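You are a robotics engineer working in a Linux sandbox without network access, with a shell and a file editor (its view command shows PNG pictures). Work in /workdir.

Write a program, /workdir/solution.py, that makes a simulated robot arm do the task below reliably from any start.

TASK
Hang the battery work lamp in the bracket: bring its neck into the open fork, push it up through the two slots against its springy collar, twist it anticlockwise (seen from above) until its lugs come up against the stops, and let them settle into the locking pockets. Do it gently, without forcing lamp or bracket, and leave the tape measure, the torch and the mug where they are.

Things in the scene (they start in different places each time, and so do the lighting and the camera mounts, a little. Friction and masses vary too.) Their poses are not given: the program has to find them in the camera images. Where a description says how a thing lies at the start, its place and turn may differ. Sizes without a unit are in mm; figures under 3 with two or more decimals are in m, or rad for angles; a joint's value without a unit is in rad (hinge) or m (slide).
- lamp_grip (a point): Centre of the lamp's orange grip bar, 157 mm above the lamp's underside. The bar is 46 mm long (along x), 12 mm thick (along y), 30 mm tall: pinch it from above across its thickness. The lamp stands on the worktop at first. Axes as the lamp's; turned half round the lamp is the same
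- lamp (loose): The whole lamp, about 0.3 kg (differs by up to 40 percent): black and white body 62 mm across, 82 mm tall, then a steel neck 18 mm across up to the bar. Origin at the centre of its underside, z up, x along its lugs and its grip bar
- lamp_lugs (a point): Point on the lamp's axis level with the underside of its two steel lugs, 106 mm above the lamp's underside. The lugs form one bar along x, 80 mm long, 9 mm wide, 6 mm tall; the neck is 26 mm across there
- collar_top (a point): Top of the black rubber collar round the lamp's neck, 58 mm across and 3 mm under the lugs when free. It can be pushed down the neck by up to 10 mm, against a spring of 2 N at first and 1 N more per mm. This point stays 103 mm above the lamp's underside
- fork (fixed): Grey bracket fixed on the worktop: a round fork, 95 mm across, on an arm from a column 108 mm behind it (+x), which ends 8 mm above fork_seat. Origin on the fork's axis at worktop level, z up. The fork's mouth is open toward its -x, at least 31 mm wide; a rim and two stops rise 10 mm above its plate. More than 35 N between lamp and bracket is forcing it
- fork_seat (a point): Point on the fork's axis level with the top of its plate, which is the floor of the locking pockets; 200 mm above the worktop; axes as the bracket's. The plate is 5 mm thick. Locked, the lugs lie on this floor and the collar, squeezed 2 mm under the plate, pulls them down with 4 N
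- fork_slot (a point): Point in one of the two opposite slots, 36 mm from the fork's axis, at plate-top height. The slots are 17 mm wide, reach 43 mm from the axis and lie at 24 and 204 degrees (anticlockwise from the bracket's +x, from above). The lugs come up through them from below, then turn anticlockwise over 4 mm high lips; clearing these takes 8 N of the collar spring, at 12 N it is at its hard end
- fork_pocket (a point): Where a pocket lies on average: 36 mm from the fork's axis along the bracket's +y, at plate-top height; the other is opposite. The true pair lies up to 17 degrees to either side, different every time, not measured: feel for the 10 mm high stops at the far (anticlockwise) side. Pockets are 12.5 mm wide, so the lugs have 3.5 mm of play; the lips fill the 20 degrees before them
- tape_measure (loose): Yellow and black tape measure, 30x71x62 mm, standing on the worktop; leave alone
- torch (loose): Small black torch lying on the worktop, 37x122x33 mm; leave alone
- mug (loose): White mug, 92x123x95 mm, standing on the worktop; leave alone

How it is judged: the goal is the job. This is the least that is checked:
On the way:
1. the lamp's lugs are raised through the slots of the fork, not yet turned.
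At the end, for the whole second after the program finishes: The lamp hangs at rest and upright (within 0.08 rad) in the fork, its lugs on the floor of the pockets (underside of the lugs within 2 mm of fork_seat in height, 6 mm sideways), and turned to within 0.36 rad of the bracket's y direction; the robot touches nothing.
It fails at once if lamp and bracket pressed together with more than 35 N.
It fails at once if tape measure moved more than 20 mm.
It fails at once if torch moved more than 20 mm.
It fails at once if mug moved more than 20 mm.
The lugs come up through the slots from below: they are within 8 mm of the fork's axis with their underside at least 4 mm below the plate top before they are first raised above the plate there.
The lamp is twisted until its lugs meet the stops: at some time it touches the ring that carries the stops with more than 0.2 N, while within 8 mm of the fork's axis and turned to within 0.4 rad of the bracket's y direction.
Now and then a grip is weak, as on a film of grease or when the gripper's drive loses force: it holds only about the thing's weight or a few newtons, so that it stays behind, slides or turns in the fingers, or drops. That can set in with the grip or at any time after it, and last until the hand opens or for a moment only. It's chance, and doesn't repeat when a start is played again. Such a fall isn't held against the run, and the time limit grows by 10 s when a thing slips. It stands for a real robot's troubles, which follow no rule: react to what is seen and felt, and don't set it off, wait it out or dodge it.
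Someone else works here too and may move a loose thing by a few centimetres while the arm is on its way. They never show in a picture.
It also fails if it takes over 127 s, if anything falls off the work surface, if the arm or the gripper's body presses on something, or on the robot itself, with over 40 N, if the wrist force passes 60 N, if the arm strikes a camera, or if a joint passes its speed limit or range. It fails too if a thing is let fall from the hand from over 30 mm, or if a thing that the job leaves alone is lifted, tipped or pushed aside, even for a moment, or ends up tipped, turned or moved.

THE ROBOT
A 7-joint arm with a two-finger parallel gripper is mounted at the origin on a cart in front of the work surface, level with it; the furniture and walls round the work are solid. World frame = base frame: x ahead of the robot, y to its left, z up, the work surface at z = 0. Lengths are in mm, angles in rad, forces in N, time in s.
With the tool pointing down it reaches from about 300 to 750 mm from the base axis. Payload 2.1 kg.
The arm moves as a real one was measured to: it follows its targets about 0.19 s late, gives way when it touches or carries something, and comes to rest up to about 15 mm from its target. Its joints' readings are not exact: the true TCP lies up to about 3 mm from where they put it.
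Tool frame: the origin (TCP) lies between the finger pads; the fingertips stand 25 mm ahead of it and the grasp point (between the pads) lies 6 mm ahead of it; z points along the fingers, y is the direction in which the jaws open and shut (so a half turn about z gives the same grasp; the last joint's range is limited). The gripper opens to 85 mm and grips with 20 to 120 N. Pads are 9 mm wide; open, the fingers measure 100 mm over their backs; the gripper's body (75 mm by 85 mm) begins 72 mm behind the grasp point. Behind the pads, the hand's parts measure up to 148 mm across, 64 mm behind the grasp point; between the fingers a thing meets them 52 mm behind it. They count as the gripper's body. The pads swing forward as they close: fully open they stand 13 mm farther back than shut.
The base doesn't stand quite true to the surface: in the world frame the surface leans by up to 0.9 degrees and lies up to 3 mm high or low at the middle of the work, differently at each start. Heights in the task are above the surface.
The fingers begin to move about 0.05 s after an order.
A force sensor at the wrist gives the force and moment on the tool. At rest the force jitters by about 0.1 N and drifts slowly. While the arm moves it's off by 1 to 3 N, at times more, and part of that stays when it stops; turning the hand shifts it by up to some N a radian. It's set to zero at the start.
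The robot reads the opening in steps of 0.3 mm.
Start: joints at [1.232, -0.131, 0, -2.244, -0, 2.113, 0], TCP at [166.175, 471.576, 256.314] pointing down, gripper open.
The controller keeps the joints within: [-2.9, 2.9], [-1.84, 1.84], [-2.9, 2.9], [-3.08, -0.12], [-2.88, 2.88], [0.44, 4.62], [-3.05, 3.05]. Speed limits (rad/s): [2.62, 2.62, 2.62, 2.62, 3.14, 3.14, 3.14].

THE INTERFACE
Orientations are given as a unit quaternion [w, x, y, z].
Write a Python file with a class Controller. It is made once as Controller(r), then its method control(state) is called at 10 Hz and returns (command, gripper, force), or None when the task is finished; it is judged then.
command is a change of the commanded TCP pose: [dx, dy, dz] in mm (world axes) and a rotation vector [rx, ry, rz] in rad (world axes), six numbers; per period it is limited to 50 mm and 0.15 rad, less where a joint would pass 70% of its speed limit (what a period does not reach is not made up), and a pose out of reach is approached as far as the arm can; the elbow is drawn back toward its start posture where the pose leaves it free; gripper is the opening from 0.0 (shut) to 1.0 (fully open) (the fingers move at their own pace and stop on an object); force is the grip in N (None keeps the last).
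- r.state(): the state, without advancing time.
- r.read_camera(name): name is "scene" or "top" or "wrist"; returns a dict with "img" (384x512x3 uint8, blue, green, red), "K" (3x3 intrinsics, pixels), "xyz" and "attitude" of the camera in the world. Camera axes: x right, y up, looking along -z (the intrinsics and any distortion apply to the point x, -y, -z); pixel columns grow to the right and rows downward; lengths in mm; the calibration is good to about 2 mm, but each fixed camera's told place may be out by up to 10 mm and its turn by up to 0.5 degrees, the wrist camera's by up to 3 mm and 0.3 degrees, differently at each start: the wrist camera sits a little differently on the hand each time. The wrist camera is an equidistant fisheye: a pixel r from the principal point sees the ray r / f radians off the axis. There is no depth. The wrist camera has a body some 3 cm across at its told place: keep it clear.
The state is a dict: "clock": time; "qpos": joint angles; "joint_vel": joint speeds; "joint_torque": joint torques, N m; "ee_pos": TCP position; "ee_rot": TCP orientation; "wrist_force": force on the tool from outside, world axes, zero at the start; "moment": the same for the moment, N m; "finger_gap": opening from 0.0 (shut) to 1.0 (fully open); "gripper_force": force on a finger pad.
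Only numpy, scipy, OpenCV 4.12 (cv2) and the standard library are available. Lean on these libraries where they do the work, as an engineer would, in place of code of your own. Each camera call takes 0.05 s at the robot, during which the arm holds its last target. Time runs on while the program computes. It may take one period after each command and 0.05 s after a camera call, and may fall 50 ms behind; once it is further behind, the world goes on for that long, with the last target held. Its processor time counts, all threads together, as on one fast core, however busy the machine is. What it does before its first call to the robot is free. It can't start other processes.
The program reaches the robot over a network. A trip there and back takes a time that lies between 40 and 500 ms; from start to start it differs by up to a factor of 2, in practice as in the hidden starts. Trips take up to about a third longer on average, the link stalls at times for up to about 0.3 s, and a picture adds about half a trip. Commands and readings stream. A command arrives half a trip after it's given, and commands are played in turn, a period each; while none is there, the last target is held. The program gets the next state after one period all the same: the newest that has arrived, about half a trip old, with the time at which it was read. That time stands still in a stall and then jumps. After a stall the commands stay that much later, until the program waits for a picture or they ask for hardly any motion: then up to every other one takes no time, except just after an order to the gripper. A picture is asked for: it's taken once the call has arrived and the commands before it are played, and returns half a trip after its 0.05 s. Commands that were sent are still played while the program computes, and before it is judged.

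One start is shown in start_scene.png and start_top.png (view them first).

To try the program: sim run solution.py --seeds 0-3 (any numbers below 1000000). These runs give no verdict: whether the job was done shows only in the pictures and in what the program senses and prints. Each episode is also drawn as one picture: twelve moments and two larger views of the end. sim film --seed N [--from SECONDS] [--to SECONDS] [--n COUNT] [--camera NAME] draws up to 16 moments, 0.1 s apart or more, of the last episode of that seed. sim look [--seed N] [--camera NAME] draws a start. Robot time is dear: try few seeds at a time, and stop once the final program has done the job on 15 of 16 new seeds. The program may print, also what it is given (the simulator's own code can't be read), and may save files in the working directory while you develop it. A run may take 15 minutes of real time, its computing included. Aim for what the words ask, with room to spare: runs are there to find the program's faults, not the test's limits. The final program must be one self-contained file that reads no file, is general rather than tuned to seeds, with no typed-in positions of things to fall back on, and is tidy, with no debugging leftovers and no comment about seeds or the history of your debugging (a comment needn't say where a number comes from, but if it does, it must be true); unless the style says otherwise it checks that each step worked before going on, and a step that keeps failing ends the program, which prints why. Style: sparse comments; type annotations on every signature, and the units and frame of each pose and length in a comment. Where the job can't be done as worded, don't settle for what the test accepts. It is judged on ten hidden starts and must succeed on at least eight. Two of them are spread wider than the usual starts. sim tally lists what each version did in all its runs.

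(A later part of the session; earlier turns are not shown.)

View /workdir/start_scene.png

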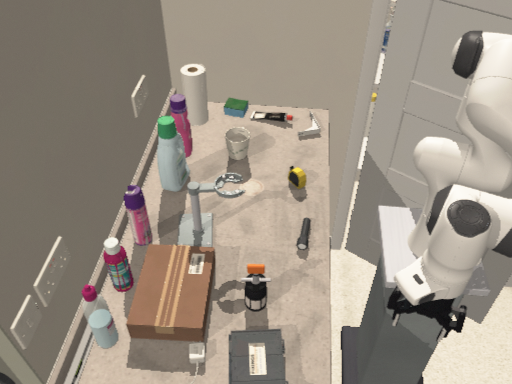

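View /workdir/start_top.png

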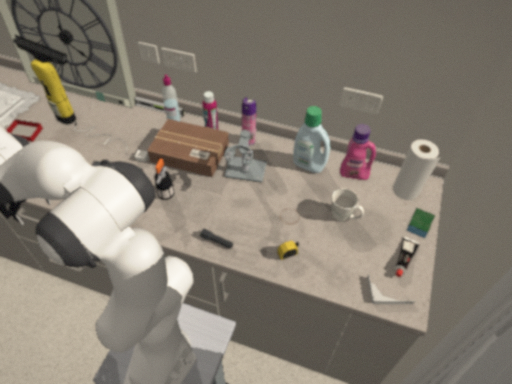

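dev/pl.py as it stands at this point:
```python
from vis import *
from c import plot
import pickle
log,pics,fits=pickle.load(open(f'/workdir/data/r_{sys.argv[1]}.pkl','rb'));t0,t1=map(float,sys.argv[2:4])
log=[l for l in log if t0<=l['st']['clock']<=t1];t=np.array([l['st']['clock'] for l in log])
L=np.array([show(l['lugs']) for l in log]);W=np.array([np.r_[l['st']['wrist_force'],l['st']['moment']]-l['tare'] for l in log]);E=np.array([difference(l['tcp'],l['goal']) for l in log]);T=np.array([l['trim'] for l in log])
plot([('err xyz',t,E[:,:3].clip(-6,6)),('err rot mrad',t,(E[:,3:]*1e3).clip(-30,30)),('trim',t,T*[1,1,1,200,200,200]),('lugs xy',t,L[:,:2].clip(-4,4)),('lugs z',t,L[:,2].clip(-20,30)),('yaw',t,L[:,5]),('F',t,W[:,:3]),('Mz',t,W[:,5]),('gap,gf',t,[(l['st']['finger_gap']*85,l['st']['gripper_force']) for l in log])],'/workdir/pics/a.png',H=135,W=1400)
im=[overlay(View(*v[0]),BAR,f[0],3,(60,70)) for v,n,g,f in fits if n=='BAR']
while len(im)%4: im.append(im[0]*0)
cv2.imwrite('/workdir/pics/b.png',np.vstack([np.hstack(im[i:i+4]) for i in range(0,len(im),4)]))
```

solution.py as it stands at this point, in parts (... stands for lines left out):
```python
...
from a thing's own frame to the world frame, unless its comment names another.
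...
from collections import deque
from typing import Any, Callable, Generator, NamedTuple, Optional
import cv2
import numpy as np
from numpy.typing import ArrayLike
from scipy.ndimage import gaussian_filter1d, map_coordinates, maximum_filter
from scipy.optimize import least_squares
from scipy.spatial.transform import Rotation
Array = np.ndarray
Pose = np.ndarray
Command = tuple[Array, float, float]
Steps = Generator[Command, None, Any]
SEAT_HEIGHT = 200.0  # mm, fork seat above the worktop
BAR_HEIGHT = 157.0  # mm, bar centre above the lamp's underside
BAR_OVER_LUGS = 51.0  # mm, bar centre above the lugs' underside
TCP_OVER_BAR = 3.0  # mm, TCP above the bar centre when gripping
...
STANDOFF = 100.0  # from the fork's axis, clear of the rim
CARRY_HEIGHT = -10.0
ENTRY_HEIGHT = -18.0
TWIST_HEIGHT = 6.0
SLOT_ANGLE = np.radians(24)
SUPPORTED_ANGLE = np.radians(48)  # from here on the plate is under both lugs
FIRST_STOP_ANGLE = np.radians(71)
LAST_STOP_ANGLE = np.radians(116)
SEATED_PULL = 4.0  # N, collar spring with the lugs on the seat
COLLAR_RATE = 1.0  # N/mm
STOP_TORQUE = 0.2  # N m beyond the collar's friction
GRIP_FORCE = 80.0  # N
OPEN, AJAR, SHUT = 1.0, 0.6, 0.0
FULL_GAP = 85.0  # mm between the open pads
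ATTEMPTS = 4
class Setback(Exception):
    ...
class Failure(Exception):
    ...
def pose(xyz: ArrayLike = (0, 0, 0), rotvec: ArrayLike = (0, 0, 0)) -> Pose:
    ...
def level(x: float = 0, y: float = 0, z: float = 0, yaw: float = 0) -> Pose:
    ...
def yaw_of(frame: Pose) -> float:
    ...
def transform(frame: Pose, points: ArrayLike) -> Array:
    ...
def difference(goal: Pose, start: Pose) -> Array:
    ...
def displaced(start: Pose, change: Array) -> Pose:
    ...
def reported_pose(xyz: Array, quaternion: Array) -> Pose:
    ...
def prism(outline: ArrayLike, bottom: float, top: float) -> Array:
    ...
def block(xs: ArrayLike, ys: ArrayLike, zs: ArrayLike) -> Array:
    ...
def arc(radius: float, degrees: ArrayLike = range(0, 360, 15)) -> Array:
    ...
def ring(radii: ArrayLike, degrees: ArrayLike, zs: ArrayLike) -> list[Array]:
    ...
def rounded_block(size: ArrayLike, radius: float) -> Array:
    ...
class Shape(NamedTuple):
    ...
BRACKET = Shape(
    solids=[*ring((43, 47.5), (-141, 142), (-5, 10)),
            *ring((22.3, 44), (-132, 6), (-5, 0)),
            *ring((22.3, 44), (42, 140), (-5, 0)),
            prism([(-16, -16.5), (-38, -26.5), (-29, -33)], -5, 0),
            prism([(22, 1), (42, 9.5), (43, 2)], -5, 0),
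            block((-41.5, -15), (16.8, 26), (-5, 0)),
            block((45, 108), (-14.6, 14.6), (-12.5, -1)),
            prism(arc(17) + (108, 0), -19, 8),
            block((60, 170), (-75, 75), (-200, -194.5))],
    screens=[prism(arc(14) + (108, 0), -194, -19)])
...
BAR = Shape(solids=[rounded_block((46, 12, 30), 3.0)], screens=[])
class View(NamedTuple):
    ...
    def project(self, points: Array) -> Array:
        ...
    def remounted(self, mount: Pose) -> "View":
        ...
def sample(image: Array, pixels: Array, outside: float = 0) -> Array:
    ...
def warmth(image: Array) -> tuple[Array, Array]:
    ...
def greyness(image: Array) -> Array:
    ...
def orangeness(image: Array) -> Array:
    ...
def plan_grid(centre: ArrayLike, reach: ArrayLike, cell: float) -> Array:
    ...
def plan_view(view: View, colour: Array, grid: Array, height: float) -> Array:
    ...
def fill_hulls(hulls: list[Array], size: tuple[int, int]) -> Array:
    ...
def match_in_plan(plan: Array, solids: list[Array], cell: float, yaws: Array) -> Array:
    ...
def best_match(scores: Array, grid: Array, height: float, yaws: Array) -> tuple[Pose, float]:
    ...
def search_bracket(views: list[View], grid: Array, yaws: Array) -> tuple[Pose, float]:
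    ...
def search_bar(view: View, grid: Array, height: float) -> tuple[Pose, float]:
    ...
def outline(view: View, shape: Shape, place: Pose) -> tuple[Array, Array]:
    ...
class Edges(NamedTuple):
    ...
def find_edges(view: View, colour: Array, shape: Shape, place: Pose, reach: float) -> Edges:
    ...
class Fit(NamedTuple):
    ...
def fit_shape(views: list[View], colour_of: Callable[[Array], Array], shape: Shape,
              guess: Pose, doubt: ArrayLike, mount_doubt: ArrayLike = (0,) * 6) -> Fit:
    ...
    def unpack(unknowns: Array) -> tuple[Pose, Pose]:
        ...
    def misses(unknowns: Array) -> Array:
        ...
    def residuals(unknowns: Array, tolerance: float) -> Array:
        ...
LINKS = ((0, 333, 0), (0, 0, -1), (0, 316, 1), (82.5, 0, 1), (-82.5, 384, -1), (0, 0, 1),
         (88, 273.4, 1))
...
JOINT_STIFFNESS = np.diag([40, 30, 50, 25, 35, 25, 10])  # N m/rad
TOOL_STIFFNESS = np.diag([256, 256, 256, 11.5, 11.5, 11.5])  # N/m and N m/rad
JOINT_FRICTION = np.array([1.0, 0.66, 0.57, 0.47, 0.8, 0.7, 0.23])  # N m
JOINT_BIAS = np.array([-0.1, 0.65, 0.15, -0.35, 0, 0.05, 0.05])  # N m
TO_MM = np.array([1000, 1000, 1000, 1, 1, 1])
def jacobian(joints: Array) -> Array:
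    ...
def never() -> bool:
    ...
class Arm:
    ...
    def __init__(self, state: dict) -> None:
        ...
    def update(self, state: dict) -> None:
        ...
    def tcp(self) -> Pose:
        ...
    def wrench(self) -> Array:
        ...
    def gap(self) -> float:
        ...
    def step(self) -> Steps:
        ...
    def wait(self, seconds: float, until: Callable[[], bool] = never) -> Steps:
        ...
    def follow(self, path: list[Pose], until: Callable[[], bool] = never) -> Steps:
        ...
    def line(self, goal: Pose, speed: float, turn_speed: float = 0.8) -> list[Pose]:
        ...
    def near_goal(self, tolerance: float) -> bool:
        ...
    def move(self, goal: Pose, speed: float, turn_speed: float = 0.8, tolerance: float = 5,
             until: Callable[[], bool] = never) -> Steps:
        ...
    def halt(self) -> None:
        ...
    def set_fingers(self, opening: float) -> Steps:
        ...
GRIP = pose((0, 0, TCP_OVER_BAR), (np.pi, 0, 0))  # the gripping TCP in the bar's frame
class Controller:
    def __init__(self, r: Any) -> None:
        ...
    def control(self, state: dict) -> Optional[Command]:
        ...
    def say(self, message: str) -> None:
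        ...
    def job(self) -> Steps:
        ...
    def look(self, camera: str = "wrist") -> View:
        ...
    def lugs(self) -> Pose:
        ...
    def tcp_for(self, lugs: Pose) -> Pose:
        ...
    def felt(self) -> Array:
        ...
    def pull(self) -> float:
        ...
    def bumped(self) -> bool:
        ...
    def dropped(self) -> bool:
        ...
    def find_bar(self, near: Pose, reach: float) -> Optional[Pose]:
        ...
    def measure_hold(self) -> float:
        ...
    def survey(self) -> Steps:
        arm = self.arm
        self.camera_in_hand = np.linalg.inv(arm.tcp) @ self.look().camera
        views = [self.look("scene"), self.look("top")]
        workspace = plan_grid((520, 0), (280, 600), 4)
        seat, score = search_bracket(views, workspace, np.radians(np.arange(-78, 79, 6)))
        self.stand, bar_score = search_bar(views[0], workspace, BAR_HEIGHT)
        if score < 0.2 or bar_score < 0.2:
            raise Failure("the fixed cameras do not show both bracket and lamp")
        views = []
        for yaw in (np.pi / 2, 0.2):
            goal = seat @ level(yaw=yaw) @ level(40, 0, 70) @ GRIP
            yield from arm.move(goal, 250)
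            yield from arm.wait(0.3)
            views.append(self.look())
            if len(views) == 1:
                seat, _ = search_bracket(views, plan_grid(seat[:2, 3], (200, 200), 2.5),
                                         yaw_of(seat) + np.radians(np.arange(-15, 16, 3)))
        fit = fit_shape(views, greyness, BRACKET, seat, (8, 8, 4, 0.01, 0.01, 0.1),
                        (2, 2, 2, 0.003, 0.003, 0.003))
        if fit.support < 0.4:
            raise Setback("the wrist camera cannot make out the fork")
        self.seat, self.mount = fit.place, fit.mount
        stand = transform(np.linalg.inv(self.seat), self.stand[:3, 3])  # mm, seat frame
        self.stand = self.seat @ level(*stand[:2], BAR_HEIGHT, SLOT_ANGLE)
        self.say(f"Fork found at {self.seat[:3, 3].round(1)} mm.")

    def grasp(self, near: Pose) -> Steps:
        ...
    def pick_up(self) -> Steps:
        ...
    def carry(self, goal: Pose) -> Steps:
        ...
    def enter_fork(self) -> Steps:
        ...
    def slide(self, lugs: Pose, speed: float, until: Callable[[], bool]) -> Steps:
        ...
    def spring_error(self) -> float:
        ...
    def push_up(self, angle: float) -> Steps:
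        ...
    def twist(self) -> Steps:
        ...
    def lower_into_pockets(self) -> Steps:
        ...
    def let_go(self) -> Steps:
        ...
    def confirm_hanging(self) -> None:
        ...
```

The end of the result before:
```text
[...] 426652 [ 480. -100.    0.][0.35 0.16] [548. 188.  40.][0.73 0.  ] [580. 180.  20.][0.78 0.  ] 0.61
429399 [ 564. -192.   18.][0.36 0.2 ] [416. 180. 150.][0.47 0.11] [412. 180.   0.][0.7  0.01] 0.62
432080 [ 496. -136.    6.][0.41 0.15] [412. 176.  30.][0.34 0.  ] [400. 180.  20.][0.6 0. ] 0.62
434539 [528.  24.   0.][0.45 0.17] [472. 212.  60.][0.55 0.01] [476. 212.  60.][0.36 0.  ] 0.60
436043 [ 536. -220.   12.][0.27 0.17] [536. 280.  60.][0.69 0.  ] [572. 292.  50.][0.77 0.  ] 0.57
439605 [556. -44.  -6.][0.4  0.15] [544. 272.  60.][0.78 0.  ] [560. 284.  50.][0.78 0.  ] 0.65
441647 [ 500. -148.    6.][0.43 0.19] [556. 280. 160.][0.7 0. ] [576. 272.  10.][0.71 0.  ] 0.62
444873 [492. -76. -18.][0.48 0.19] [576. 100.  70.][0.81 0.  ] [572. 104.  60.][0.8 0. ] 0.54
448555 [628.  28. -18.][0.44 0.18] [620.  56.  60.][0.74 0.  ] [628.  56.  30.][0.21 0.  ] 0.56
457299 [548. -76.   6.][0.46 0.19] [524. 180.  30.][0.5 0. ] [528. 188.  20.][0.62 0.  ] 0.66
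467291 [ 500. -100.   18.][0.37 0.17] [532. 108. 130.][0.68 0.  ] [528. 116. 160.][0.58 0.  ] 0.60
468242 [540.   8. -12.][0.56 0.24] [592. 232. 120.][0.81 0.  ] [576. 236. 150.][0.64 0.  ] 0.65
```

```bash
cd /workdir; python3 -c "
import pickle,cv2,numpy as np
d=pickle.load(open('data/p0_448555.pkl','rb'))
cv2.imwrite('pics/c.png',np.hstack([cv2.resize(x,None,fx=6,fy=6,interpolation=2) for x in (d['scene']['img'][160:270,150:260],d['top']['img'][90:200,190:300])]))"
cat solution.py dev/hook.py | sed 's/_VERB=False/_VERB=True/' > dev/t.py; sim run dev/t.py --seeds 1; cd dev; python3 pl.py 468242 10 130
```

View /workdir/pics/c.png

View /workdir/pics/a.png

View /workdir/pics/b.png

```text
seed 1: ran (12.32 s, 0.47 s of it while the program computed)
  peaks (forces smoothed over 0.04 s; joint_speed as a share of its limit): {'wrist_N': 1.01, 'joint_speed': 0.38}
  printed:
    id 468242
         fit [-2.9  -2.22  0.65 -0.18 -0.18 -0.76] 0.92 [ 0.63 -1.58 -0.23  0.07  0.04  0.  ]
      7.9 s  Fork found at [536.8  -8.7 200.6] mm.
     10.5 s  Giving up: no standing lamp in sight.
seed 1 drawn, picture: /workdir/pics/film_19_1.png
1 run
Traceback (most recent call last):
  File "/workdir/dev/pl.py", line 7, in <module>
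    plot([('err xyz',t,E[:,:3].clip(-6,6)),('err rot mrad',t,(E[:,3:]*1e3).clip(-30,30)),('trim',t,T*[1,1,1,200,200,200]),('lugs xy',t,L[:,:2].clip(-4,4)),('lugs z',t,L[:,2].clip(-20,30)),('yaw',t,L[:,5]),('F',t,W[:,:3]),('Mz',t,W[:,5]),('gap,gf',t,[(l['st']['finger_gap']*85,l['st']['gripper_force']) for l in log])],'/workdir/pics/a.png',H=135,W=1400)
    ~~~~^^^^^^^^^^^^^^^^^^^^^^^^^^^^^^^^^^^^^^^^^^^^^^^^^^^^^^^^^^^^^^^^^^^^^^^^^^^^^^^^^^^^^^^^^^^^^^^^^^^^^^^^^^^^^^^^^^^^^^^^^^^^^^^^^^^^^^^^^^^^^^^^^^^^^^^^^^^^^^^^^^^^^^^^^^^^^^^^^^^^^^^^^^^^^^^^^^^^^^^^^^^^^^^^^^^^^^^^^^^^^^^^^^^^^^^^^^^^^^^^^^^^^^^^^^^^^^^^^^^^^^^^^^^^^^^^^^^^^^^^^^^^^^^^^^^^^^^^^^^^^^^^^^^^^^^^^^^^^^^^^^^^^^^^^^^^^^^^^^^^^^^^^
  File "/workdir/dev/c.py", line 34, in plot
    cv2.line(im,(0,int(yy(0))),(W,int(yy(0))),(180,180,180));cv2.line(im,(0,0),(W,0),(0,0,0))
    ~~~~~~~~^^^^^^^^^^^^^^^^^^^^^^^^^^^^^^^^^^^^^^^^^^^^^^^^
cv2.error: OpenCV(4.12.0) :-1: error: (-5:Bad argument) in function 'line'
> Overload resolution failed:
>  - Can't parse 'pt1'. Sequence item with index 1 has a wrong type
>  - Can't parse 'pt1'. Sequence item with index 1 has a wrong type
```

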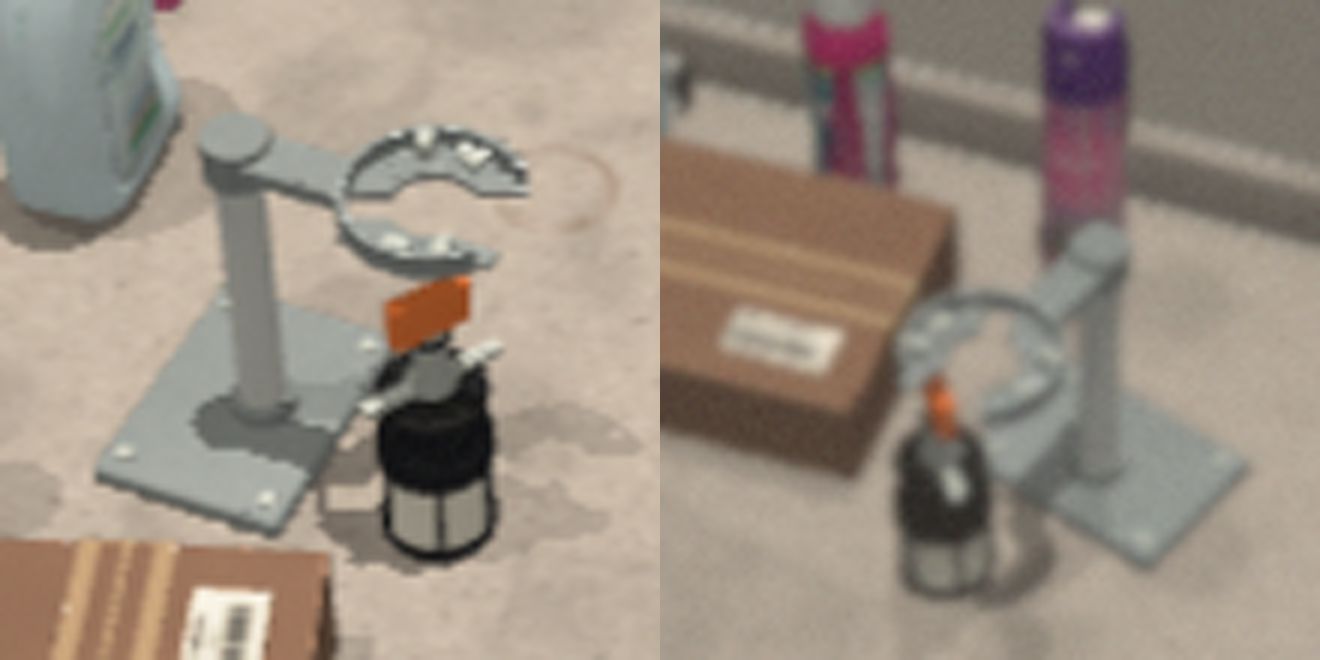

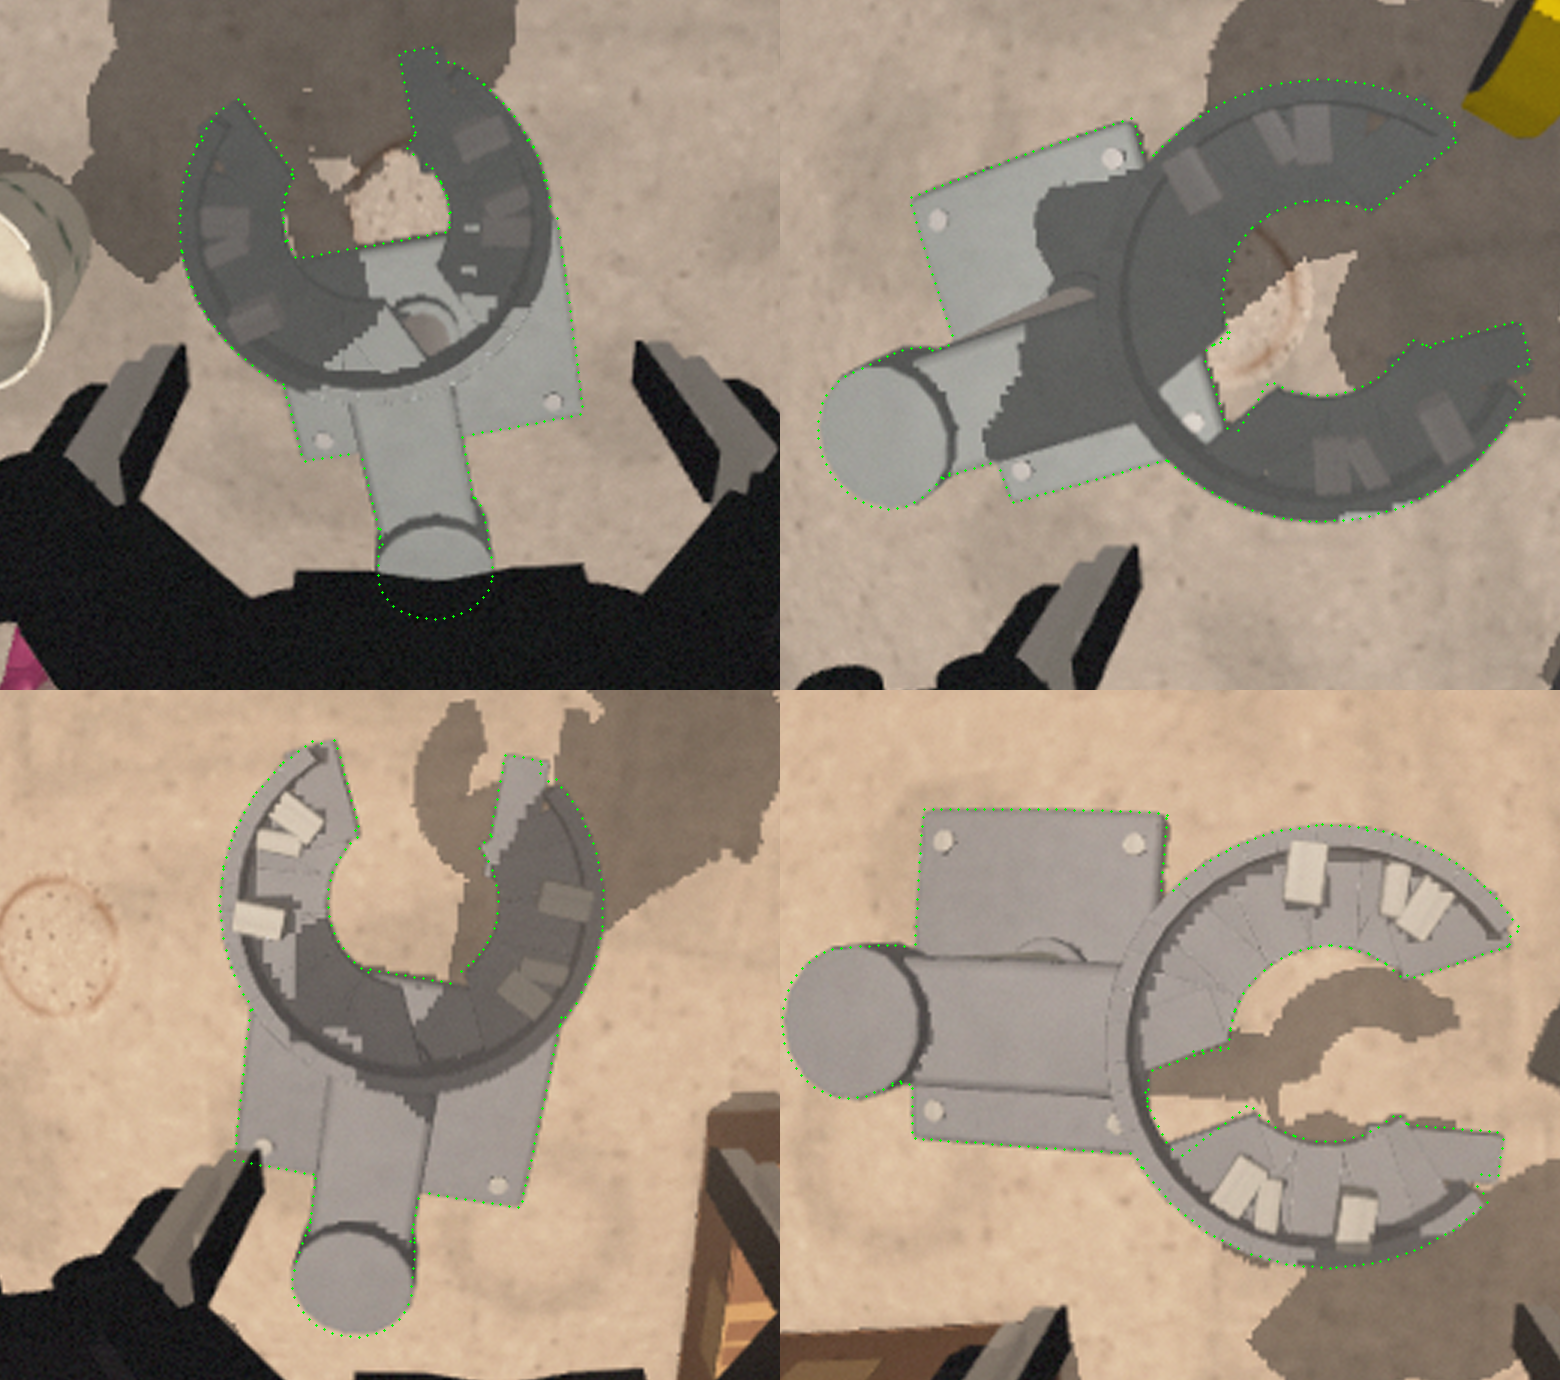

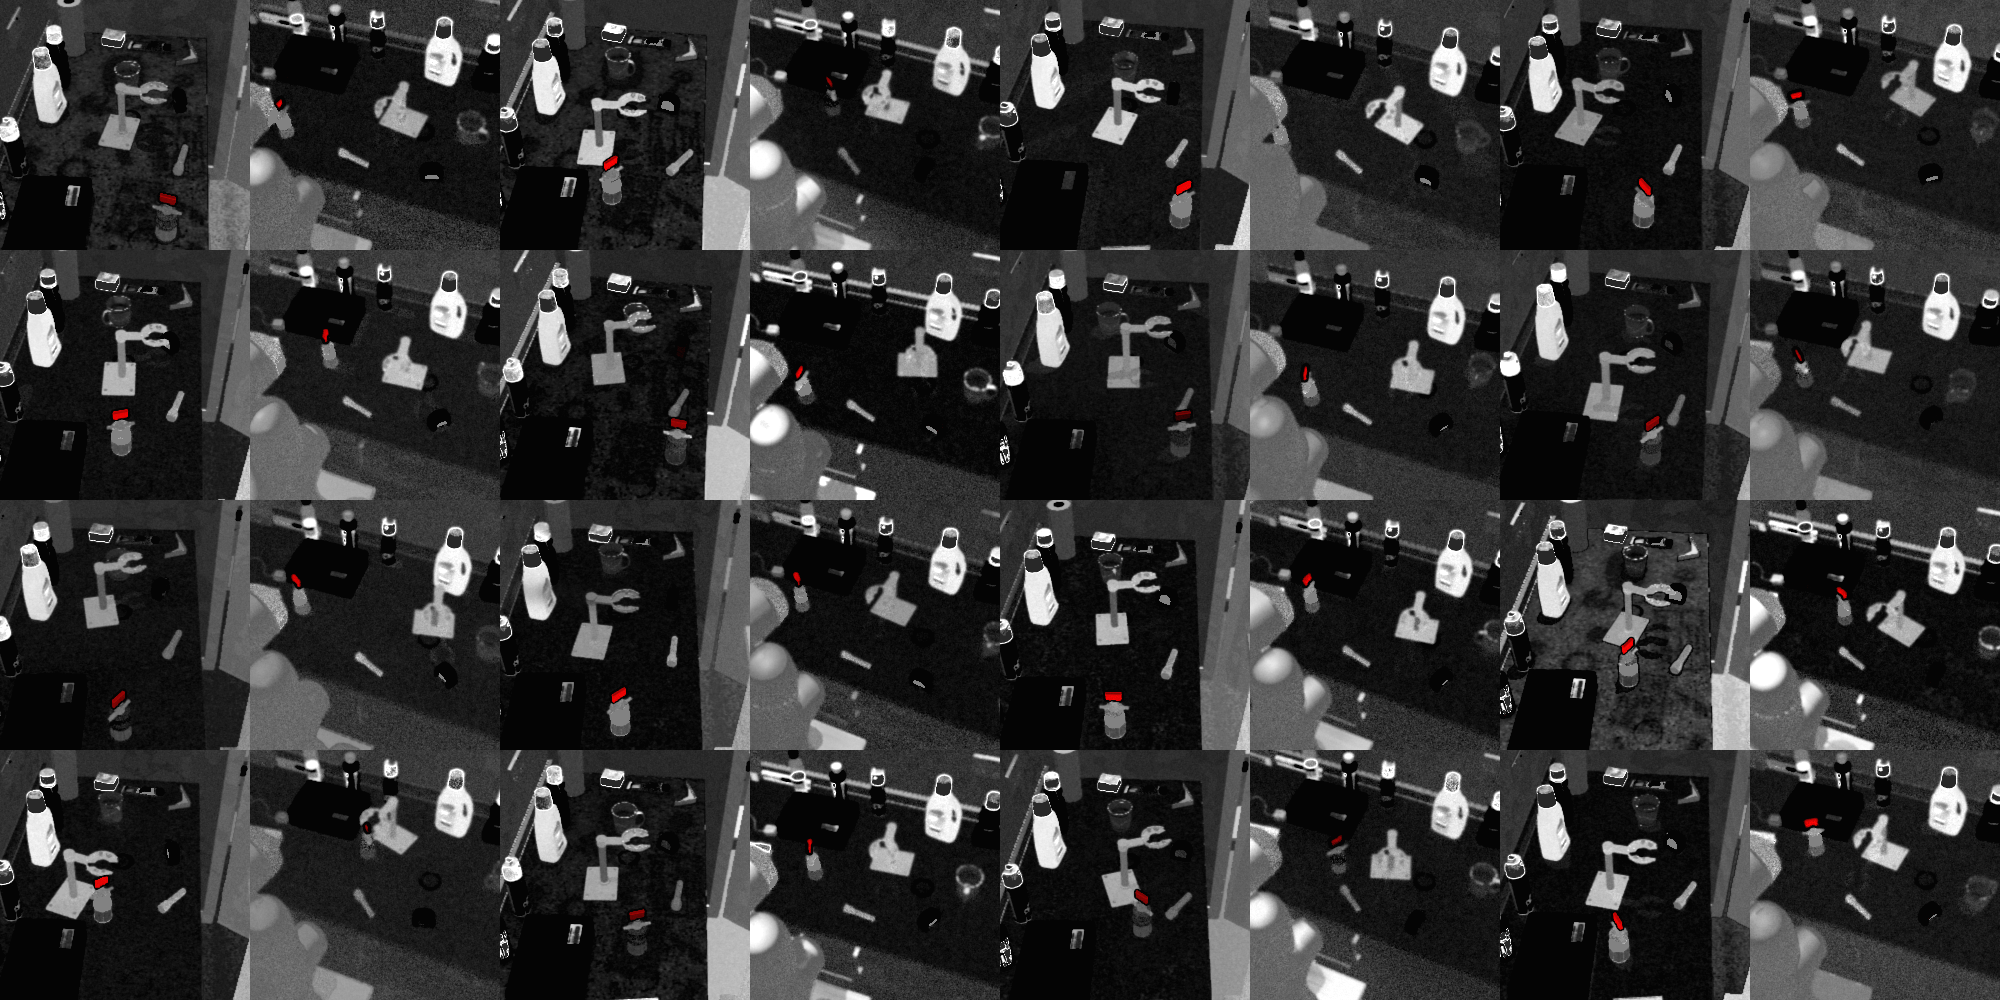

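```bash
cd /workdir/dev; sed -i 's/level(\*stand\[:2\], BAR_HEIGHT, SLOT_ANGLE)/level(*stand[:2], BAR_HEIGHT - SEAT_HEIGHT, SLOT_ANGLE)/' bottom.py; sed -i 's/int(yy(0))/int(np.clip(yy(0),-9,999))/g' c.py
cat > run.sh <<'E'
cd /workdir; cat dev/top.py dev/bottom.py > solution.py; cat solution.py dev/hook.py $X | sed "s/_VERB=False/_VERB=${V:-False}/" > dev/t.py; sim run dev/t.py --seeds $1
E
V=True bash run.sh 1; python3 pl.py 468242 10 130
```

View /workdir/pics/a.png

View /workdir/pics/b.png

```text
seed 1: ran (34.63 s, 0.38 s of it while the program computed)
  peaks (forces smoothed over 0.04 s; joint_speed as a share of its limit): {'wrist_N': 19.19, 'joint_speed': 0.36}
  printed:
    id 468242
         fit [-2.88 -2.22  0.7  -0.16 -0.17 -0.78] 0.92 [ 0.65 -1.58 -0.21  0.07  0.04  0.  ]
      7.9 s  Fork found at [536.8  -8.7 200.7] mm.
         fit [-0.7   0.15 -0.15  0.01  0.    0.88] 0.91 
         fit [-1.9  -0.33 -0.25 -0.   -0.    0.91] 0.85 
         fit [-2.65 -0.59 -0.33  0.   -0.    0.53] 0.87 
         fit [-0.96 -0.97 -1.33  0.01  0.02  0.12] 0.78 
     18.0 s  hold [-0.96  0.98  1.33  0.   -0.   -0.  ] 0.7837837837837838 [-3.68  1.47  5.7 ]
         fit [-0.93 -0.49 -1.22  0.01  0.02 -0.01] 0.88 
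     21.1 s  hold [-0.93  0.49  1.22  0.   -0.    0.  ] 0.8783783783783784 [-4.6   1.97  6.92]
     21.1 s  Lamp lifted, 3.5 N.
         fit [-0.38 -0.01 -0.36  0.    0.01 -0.01] 0.97 
     25.4 s  hold [-0.38  0.02  0.35  0.   -0.    0.  ] 0.972972972972973 [-4.99  1.99  7.27]
         fit [-0.16  0.   -0.07  0.    0.    0.02] 0.97 
     29.4 s  hold [-0.16 -0.    0.07  0.   -0.   -0.  ] 0.972972972972973 [-5.15  1.98  7.34]
     29.4 s  Neck in the fork.
     33.1 s  Giving up: the lugs caught under the plate.
seed 1 drawn, picture: /workdir/pics/film_20_1.png
1 run
```

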